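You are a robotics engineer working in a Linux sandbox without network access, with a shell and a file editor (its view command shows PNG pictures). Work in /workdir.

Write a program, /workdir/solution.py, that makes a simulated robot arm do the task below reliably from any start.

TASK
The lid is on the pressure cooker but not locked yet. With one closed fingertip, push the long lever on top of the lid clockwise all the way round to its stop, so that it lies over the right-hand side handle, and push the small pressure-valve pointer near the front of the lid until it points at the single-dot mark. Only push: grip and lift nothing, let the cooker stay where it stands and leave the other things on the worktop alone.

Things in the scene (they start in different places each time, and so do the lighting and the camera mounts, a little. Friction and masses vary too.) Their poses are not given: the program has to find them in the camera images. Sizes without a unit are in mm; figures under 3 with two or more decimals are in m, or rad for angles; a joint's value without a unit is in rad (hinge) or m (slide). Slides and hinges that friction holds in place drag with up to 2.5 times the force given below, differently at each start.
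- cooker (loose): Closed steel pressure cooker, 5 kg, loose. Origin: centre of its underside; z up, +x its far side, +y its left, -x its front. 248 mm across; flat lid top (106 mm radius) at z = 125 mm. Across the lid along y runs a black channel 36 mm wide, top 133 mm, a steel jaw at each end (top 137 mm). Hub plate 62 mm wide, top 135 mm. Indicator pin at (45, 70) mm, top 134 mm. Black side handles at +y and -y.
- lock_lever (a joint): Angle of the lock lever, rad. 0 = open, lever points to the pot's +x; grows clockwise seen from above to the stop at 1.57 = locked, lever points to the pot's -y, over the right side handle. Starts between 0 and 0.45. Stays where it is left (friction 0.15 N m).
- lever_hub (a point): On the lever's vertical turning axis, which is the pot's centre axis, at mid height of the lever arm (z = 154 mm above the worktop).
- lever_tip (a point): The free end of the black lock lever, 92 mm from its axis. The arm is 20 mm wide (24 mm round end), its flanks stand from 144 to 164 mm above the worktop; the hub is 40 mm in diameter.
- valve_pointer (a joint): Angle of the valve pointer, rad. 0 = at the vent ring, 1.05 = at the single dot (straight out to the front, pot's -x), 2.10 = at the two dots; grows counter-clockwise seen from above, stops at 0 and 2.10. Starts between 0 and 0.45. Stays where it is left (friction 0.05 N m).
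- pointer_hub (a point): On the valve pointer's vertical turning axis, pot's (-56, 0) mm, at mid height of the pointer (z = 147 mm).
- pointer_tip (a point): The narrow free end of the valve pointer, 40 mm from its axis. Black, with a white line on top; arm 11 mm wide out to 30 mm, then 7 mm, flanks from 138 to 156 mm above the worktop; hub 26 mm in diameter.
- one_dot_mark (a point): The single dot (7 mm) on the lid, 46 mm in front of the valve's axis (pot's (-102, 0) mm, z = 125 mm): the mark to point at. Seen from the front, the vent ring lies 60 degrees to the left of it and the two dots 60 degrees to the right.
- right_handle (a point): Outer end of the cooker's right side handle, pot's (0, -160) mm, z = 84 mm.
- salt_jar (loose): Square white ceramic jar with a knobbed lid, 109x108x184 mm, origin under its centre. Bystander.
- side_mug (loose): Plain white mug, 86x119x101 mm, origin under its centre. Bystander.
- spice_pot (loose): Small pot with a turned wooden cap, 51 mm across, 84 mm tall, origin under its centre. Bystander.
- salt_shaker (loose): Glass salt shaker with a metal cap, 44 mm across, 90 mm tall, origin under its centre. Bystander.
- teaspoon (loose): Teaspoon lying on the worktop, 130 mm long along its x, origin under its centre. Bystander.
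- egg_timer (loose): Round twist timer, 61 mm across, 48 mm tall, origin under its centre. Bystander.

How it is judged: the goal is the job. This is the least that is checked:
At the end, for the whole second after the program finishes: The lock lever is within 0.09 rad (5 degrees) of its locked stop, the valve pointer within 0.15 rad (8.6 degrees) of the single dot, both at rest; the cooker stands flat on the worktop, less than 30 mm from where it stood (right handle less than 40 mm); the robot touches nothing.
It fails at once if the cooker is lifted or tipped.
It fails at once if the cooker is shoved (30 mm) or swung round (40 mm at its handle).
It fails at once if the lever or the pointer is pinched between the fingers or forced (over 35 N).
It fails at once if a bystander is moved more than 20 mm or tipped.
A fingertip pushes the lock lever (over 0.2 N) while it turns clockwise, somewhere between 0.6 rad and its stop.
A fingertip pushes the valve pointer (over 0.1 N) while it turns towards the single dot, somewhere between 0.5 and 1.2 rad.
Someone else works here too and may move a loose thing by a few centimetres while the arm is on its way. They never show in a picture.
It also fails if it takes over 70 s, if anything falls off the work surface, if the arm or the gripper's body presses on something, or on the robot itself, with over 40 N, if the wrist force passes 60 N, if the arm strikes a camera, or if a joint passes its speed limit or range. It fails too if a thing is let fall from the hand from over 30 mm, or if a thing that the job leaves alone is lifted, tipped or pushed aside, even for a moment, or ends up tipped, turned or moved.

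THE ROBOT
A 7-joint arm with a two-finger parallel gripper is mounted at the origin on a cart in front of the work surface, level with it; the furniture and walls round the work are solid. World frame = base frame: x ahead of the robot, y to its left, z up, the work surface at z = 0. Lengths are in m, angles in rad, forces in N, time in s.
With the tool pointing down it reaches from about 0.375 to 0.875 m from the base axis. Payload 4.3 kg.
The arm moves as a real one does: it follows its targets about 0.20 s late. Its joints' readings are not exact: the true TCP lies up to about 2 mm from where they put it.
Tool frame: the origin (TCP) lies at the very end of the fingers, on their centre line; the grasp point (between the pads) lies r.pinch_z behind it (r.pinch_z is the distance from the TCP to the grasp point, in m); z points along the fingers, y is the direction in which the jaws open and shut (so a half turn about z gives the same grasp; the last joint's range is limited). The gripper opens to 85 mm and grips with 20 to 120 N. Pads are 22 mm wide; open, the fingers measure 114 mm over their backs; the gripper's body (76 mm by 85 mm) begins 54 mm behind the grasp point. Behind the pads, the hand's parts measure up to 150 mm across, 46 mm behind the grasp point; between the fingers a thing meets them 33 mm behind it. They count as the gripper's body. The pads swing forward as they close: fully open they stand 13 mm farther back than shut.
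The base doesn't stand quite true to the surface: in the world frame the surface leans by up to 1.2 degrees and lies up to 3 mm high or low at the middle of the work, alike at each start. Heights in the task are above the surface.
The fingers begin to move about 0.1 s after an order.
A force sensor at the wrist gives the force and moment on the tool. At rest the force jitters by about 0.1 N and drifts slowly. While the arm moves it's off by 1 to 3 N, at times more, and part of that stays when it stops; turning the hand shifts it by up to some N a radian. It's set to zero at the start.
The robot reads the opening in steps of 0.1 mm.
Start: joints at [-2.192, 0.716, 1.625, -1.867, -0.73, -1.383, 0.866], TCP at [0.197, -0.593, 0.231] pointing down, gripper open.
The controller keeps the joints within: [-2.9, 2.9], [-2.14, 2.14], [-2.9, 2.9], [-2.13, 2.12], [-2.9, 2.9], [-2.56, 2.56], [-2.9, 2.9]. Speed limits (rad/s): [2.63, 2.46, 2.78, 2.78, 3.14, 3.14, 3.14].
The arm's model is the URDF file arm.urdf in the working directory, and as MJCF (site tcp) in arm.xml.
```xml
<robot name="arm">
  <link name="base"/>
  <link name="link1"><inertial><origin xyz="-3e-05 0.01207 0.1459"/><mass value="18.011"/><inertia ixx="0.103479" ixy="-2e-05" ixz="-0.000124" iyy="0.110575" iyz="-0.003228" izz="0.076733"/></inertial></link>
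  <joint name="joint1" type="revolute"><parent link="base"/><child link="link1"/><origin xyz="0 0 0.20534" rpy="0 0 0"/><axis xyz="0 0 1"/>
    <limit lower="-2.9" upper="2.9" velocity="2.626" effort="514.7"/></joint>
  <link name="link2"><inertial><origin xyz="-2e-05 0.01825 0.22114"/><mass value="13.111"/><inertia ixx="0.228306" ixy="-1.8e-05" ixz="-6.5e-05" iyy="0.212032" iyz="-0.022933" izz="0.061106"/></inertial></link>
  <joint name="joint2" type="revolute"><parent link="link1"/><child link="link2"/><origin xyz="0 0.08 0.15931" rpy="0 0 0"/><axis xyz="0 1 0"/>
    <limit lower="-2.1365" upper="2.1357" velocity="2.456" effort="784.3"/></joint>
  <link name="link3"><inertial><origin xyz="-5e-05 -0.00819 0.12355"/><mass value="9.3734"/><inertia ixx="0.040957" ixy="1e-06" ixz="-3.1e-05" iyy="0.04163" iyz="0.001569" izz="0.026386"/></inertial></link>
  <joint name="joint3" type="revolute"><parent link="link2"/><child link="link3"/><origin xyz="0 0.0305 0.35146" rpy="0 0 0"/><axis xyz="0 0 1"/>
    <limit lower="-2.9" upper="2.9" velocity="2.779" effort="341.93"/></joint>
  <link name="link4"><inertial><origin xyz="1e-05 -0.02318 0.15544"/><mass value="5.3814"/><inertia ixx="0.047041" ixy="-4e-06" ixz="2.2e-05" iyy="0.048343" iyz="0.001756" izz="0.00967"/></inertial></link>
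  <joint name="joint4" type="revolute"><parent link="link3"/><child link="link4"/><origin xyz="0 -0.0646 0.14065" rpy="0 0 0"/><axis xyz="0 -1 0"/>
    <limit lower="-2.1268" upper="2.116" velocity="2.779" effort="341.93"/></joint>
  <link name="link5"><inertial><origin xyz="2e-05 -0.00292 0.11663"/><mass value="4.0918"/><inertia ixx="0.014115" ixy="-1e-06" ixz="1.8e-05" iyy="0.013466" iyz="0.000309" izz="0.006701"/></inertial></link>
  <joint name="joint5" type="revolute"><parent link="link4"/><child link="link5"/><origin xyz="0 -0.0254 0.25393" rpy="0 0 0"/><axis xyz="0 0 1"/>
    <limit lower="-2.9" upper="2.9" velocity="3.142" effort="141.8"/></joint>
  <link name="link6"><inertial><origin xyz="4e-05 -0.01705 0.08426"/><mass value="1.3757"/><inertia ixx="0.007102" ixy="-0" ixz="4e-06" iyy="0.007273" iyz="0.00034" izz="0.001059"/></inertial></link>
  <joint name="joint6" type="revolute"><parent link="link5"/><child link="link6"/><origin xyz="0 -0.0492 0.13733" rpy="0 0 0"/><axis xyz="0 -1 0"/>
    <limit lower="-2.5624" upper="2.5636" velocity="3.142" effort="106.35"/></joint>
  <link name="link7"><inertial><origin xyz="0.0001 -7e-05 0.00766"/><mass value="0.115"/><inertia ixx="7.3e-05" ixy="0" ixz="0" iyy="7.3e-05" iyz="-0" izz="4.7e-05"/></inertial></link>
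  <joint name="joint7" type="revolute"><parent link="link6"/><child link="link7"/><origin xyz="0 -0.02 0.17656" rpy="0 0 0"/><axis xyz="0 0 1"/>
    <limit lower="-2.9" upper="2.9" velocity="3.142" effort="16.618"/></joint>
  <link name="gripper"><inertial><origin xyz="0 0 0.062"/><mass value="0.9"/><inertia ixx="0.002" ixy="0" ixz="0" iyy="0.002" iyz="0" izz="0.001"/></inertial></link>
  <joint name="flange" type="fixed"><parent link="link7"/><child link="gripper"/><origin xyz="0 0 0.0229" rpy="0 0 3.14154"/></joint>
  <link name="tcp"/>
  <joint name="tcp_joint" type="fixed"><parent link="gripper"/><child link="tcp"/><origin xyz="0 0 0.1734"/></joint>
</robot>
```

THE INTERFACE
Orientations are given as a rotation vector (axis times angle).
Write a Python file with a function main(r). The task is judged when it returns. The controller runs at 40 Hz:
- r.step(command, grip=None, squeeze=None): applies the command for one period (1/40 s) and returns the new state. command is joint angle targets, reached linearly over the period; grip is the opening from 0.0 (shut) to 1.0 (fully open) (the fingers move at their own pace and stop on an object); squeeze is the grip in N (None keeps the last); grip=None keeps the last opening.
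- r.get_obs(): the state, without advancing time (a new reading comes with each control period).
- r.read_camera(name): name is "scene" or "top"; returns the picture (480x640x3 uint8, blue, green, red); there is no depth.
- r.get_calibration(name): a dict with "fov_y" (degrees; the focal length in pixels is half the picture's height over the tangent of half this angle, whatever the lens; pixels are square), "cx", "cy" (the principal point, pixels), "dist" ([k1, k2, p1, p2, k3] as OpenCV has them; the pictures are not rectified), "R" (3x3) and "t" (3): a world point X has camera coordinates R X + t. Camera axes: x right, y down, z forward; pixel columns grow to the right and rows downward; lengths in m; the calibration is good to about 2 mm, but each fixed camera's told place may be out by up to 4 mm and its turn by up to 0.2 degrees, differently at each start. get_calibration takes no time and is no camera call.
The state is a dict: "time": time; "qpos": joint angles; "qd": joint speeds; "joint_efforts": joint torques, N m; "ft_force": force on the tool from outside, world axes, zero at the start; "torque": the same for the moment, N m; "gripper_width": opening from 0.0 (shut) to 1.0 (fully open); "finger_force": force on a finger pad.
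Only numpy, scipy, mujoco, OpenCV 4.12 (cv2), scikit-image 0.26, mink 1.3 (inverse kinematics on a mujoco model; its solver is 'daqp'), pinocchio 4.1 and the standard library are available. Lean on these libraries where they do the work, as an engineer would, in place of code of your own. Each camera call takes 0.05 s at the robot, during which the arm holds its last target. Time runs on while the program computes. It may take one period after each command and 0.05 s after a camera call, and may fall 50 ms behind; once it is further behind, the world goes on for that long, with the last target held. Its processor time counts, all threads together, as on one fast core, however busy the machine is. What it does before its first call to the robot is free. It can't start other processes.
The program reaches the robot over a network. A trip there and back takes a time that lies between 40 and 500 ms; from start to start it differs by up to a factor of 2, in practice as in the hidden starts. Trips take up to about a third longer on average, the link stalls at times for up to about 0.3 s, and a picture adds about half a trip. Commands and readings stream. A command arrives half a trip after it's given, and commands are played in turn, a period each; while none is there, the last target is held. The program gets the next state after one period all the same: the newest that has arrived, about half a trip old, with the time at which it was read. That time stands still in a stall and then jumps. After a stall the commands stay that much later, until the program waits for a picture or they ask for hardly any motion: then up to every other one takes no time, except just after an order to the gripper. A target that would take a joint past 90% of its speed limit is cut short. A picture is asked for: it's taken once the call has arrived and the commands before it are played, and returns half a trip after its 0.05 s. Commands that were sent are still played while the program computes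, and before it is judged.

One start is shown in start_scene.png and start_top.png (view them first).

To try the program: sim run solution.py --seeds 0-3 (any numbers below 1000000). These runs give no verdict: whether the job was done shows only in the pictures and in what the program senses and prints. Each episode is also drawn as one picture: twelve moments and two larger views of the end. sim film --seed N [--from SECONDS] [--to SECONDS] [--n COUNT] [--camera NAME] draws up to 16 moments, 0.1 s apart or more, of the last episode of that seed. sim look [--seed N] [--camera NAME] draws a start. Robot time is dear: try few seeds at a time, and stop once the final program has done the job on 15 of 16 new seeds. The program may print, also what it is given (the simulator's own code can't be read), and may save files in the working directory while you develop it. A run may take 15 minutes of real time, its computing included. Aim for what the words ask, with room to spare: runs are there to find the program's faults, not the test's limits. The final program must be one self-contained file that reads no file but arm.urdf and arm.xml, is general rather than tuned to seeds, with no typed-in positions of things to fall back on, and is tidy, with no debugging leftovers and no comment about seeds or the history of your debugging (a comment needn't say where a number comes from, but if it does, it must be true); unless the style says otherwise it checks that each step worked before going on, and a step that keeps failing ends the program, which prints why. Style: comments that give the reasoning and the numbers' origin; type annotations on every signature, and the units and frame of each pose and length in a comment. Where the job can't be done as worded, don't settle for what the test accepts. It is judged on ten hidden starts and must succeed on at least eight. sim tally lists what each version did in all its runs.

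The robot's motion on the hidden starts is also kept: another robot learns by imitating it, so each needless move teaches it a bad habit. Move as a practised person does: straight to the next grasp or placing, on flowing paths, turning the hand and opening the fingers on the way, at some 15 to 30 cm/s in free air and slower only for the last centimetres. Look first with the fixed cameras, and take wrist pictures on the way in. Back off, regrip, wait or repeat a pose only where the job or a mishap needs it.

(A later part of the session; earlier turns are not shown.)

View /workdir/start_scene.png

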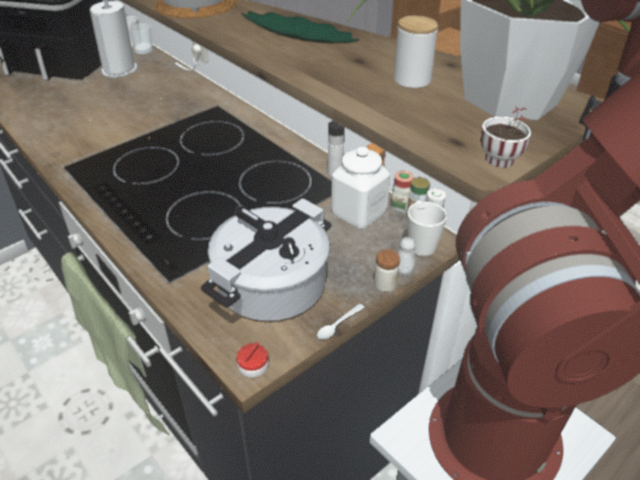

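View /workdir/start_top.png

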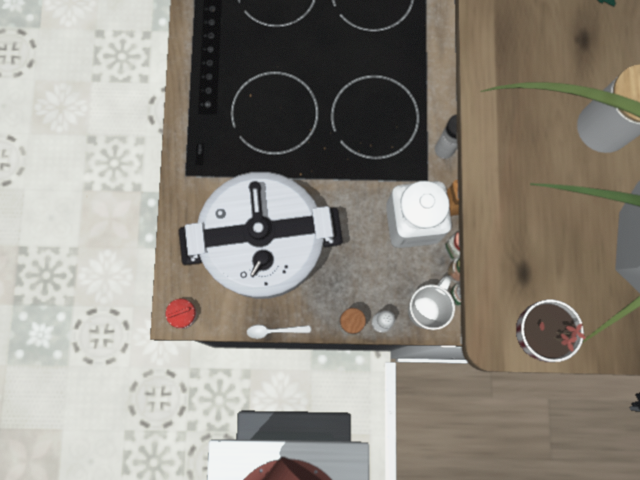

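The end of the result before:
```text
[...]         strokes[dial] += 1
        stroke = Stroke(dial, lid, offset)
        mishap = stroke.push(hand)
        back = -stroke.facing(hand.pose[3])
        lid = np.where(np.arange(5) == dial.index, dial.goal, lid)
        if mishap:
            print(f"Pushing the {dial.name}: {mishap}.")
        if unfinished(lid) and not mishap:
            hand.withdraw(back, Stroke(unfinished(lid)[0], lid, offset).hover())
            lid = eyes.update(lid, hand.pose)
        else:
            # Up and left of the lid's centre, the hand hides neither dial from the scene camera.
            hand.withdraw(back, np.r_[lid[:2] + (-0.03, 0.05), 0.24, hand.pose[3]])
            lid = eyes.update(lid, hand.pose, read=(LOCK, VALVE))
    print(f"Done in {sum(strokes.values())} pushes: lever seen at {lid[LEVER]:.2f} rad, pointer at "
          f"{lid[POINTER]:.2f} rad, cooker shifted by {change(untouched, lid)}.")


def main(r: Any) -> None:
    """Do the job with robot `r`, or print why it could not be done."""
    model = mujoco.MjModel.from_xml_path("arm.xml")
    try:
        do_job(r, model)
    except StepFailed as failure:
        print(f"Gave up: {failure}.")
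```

```bash
cd /workdir; sim run solution.py --seeds 300-307 | grep -v -e drawn -e printed:; sim run solution.py --seeds 308-315 | grep -v -e drawn -e printed:; ls pics | grep _3
```

```text
seed 300: ran (13.3 s, 0.09 s of it while the program computed)
  peaks (forces smoothed over 0.04 s; joint_speed as a share of its limit): {'wrist_N': 12.06, 'joint_speed': 0.58}
    Done in 2 pushes: lever seen at 1.58 rad, pointer at 1.00 rad, cooker shifted by 0 mm and 0.1 degrees.
seed 301: ran (13.45 s, 0.1 s of it while the program computed)
  peaks (forces smoothed over 0.04 s; joint_speed as a share of its limit): {'wrist_N': 10.66, 'joint_speed': 0.61}
    Done in 2 pushes: lever seen at 1.57 rad, pointer at 1.04 rad, cooker shifted by 1 mm and 0.1 degrees.
seed 302: ran (14.3 s, 0.13 s of it while the program computed)
  peaks (forces smoothed over 0.04 s; joint_speed as a share of its limit): {'wrist_N': 7.08, 'joint_speed': 0.61}
    Done in 2 pushes: lever seen at 1.59 rad, pointer at 1.02 rad, cooker shifted by 1 mm and 0.1 degrees.
seed 303: ran (14.15 s, 0.11 s of it while the program computed)
  peaks (forces smoothed over 0.04 s; joint_speed as a share of its limit): {'wrist_N': 9.52, 'joint_speed': 0.61}
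    Done in 2 pushes: lever seen at 1.57 rad, pointer at 0.99 rad, cooker shifted by 1 mm and 0.7 degrees.
seed 304: ran (14.54 s, 0.12 s of it while the program computed)
  peaks (forces smoothed over 0.04 s; joint_speed as a share of its limit): {'wrist_N': 6.66, 'joint_speed': 0.61}
    Done in 2 pushes: lever seen at 1.57 rad, pointer at 1.04 rad, cooker shifted by 3 mm and 1.3 degrees.
seed 305: ran (13.57 s, 0.12 s of it while the program computed)
  peaks (forces smoothed over 0.04 s; joint_speed as a share of its limit): {'wrist_N': 9.25, 'joint_speed': 0.61}
    Done in 2 pushes: lever seen at 1.58 rad, pointer at 1.03 rad, cooker shifted by 1 mm and 0.7 degrees.
seed 306: ran (14.14 s, 0.15 s of it while the program computed)
  peaks (forces smoothed over 0.04 s; joint_speed as a share of its limit): {'wrist_N': 11.34, 'joint_speed': 0.61}
    Done in 2 pushes: lever seen at 1.57 rad, pointer at 1.05 rad, cooker shifted by 1 mm and 0.3 degrees.
seed 307: ran (13.82 s, 0.12 s of it while the program computed)
  peaks (forces smoothed over 0.04 s; joint_speed as a share of its limit): {'wrist_N': 7.52, 'joint_speed': 0.61}
    Done in 2 pushes: lever seen at 1.59 rad, pointer at 1.04 rad, cooker shifted by 1 mm and 0.7 degrees.
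8 run
seed 308: ran (14.18 s, 0.12 s of it while the program computed)
  peaks (forces smoothed over 0.04 s; joint_speed as a share of its limit): {'wrist_N': 9.34, 'joint_speed': 0.61}
    Done in 2 pushes: lever seen at 1.59 rad, pointer at 1.02 rad, cooker shifted by 1 mm and 0.2 degrees.
seed 309: ran (14.85 s, 0.11 s of it while the program computed)
  peaks (forces smoothed over 0.04 s; joint_speed as a share of its limit): {'wrist_N': 10.24, 'joint_speed': 0.61}
    Done in 2 pushes: lever seen at 1.58 rad, pointer at 1.10 rad, cooker shifted by 1 mm and 0.6 degrees.
seed 310: ran (14.57 s, 0.09 s of it while the program computed)
  peaks (forces smoothed over 0.04 s; joint_speed as a share of its limit): {'wrist_N': 10.28, 'joint_speed': 0.61}
    Done in 2 pushes: lever seen at 1.58 rad, pointer at 1.07 rad, cooker shifted by 2 mm and 1.5 degrees.
seed 311: ran (14.46 s, 0.09 s of it while the program computed)
  peaks (forces smoothed over 0.04 s; joint_speed as a share of its limit): {'wrist_N': 9.5, 'joint_speed': 0.61}
    Done in 2 pushes: lever seen at 1.58 rad, pointer at 1.08 rad, cooker shifted by 1 mm and 0.4 degrees.
seed 312: ran (13.91 s, 0.14 s of it while the program computed)
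  peaks (forces smoothed over 0.04 s; joint_speed as a share of its limit): {'wrist_N': 8.81, 'joint_speed': 0.61}
    Done in 2 pushes: lever seen at 1.59 rad, pointer at 1.03 rad, cooker shifted by 1 mm and 0.5 degrees.
seed 313: ran (14.27 s, 0.13 s of it while the program computed)
  peaks (forces smoothed over 0.04 s; joint_speed as a share of its limit): {'wrist_N': 9.57, 'joint_speed': 0.61}
    Done in 2 pushes: lever seen at 1.58 rad, pointer at 1.02 rad, cooker shifted by 1 mm and 0.4 degrees.
seed 314: ran (14.31 s, 0.09 s of it while the program computed)
  peaks (forces smoothed over 0.04 s; joint_speed as a share of its limit): {'wrist_N': 8.92, 'joint_speed': 0.6}
    Done in 2 pushes: lever seen at 1.58 rad, pointer at 1.10 rad, cooker shifted by 1 mm and 0.2 degrees.
seed 315: ran (13.97 s, 0.09 s of it while the program computed)
  peaks (forces smoothed over 0.04 s; joint_speed as a share of its limit): {'wrist_N': 7.12, 'joint_speed': 0.61}
    Done in 2 pushes: lever seen at 1.59 rad, pointer at 1.05 rad, cooker shifted by 1 mm and 0.3 degrees.
8 run
film_10_3.png
film_33_200.png
film_33_201.png
film_33_202.png
film_33_203.png
film_33_204.png
film_33_205.png
film_33_206.png
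film_33_207.png
film_35_100.png
film_35_102.png
film_43_300.png
film_43_301.png
film_43_302.png
film_43_303.png
film_43_304.png
film_43_305.png
film_43_306.png
film_43_307.png
film_51_308.png
film_51_309.png
film_51_310.png
film_51_311.png
film_51_312.png
film_51_313.png
film_51_314.png
film_51_315.png
```

```bash
cd /workdir; python - <<'E'
import cv2,glob,numpy as np
fs=sorted(glob.glob('pics/film_43_*.png')+glob.glob('pics/film_51_*.png'));I=[cv2.imread(f) for f in fs]
t=[cv2.resize(i[800:1000,150:450],(450,300),interpolation=cv2.INTER_CUBIC) for i in I]
cv2.imwrite('dev/a.png',np.vstack([np.hstack(t[k:k+4]) for k in range(0,16,4)]))
t=[cv2.resize(np.hstack([i[70:190,100:220],i[520:640,1000:1120]]),(480,240),interpolation=cv2.INTER_CUBIC) for i in I]
cv2.imwrite('dev/b.png',np.vstack([np.hstack(t[k:k+4]) for k in range(0,16,4)]))
E
sim tally
```

View /workdir/dev/a.png

View /workdir/dev/b.png

```text
version 1, dev/grab.py: 5 runs, on seeds 0-3,100; peak wrist force 0 N, highest fall 0 mm, largest shift of a thing to be left alone 0 mm
version 2, dev/exp1.py: 2 runs, on seeds 0-1; peak wrist force 10 N, highest fall 0 mm, largest shift of a thing to be left alone 1 mm
version 3, dev/inst.py: 4 runs, on seeds 0-3; peak wrist force 12 N, highest fall 0 mm, largest shift of a thing to be left alone 2 mm
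version 4, dev/inst.py: 4 runs, on seeds 4-7; peak wrist force 10 N, highest fall 0 mm, largest shift of a thing to be left alone 1 mm
version 5, dev/inst.py: 4 runs, on seeds 4-7; peak wrist force 10 N, highest fall 0 mm, largest shift of a thing to be left alone 1 mm
version 6, solution.py: 6 runs, on seeds 100-105; peak wrist force 10 N, highest fall 0 mm, largest shift of a thing to be left alone 1 mm
version 7, solution.py: 8 runs, on seeds 200-207; peak wrist force 12 N, highest fall 0 mm, largest shift of a thing to be left alone 2 mm
version 8, dev/fault.py: 2 runs, on seeds 100,102; peak wrist force 9 N, highest fall 0 mm, largest shift of a thing to be left alone 2 mm
version 9, solution.py as it stands: 16 runs, on seeds 300-315; peak wrist force 12 N, highest fall 0 mm, largest shift of a thing to be left alone 2 mm
```

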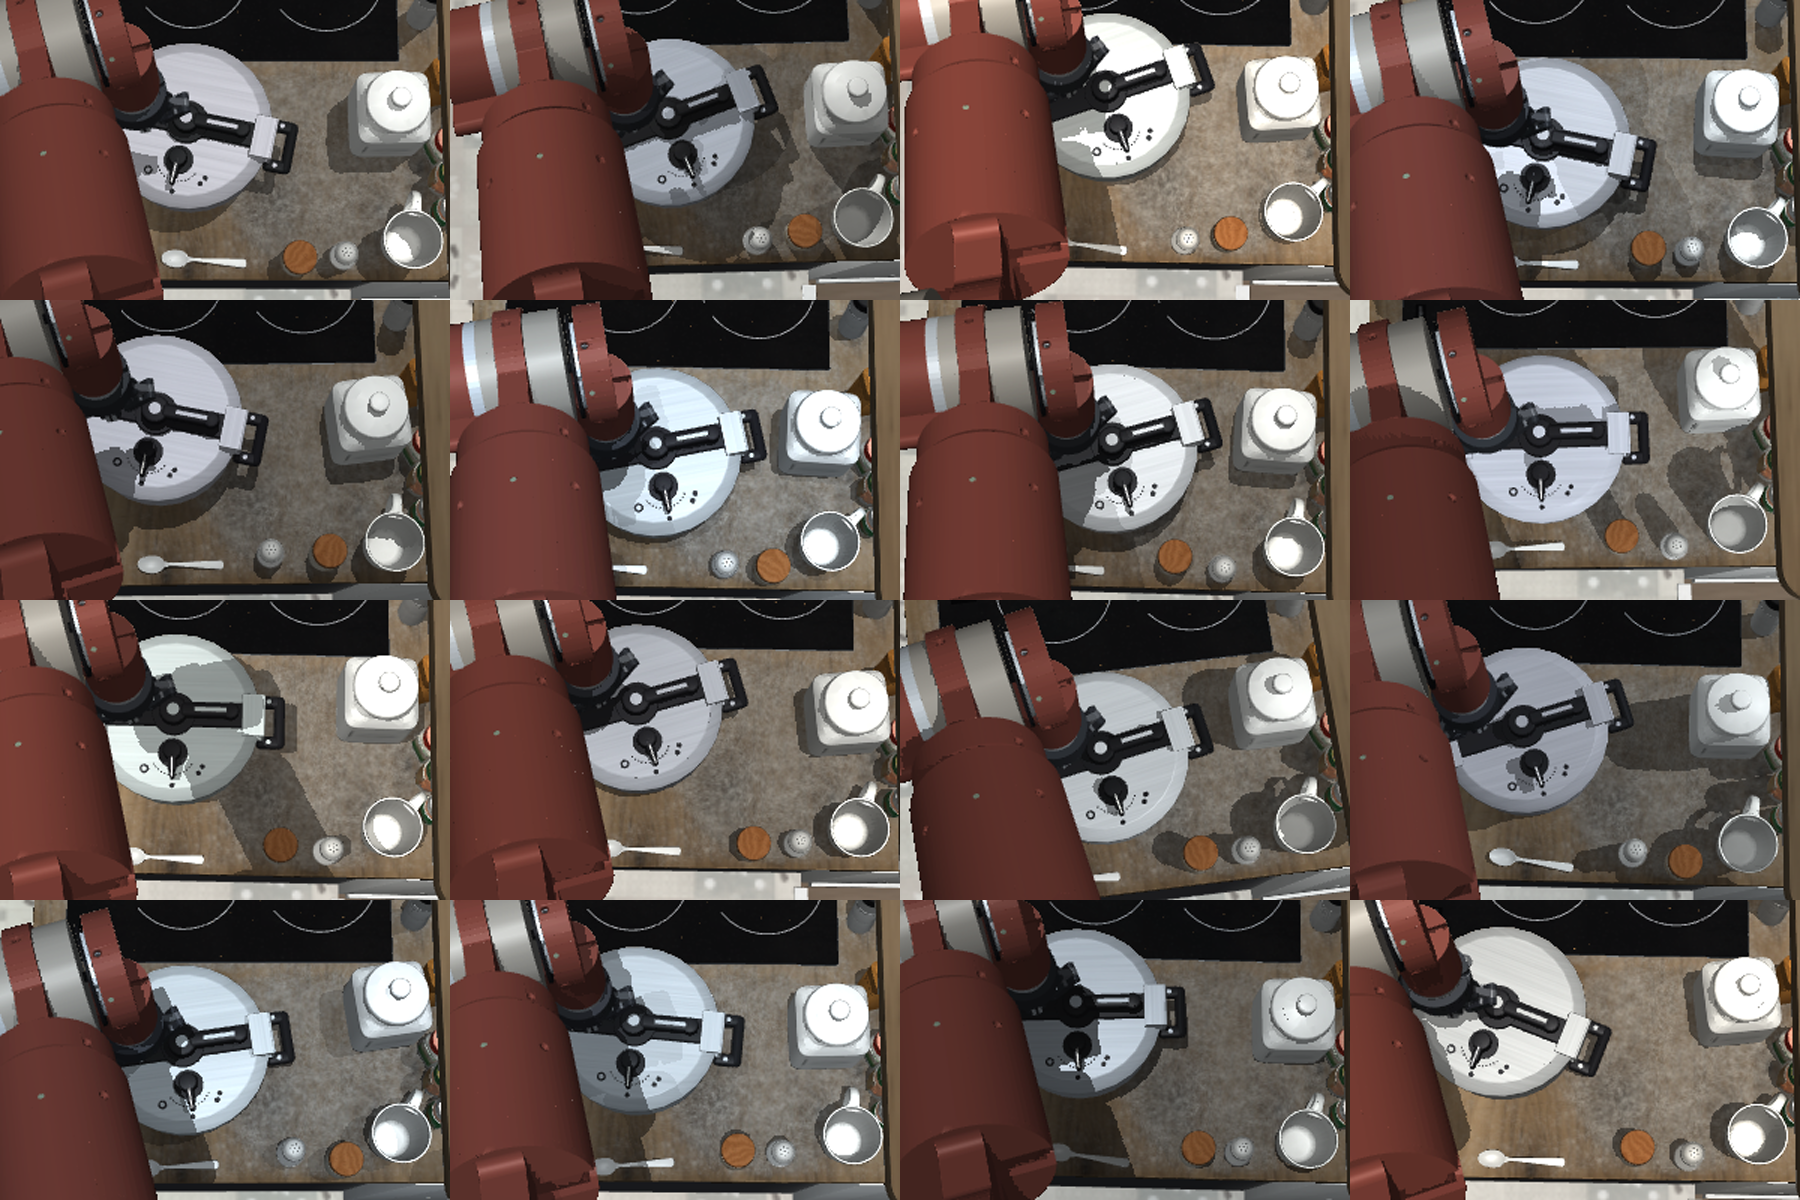

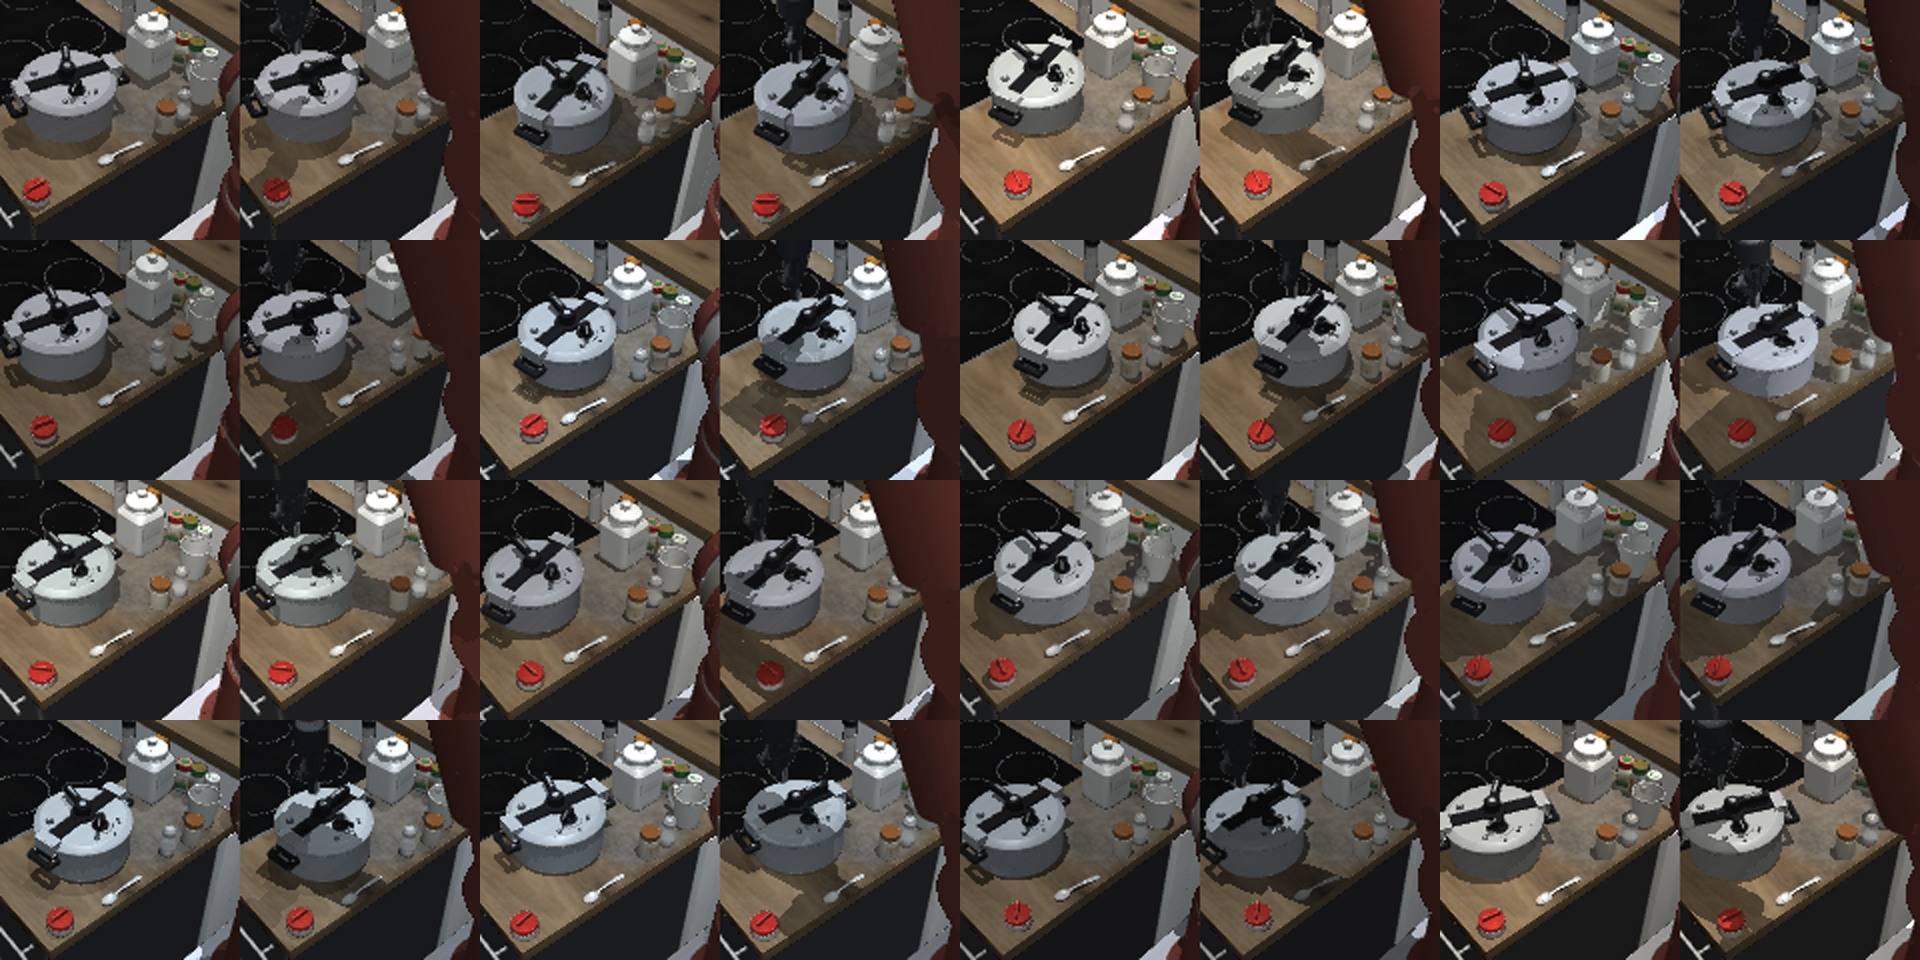

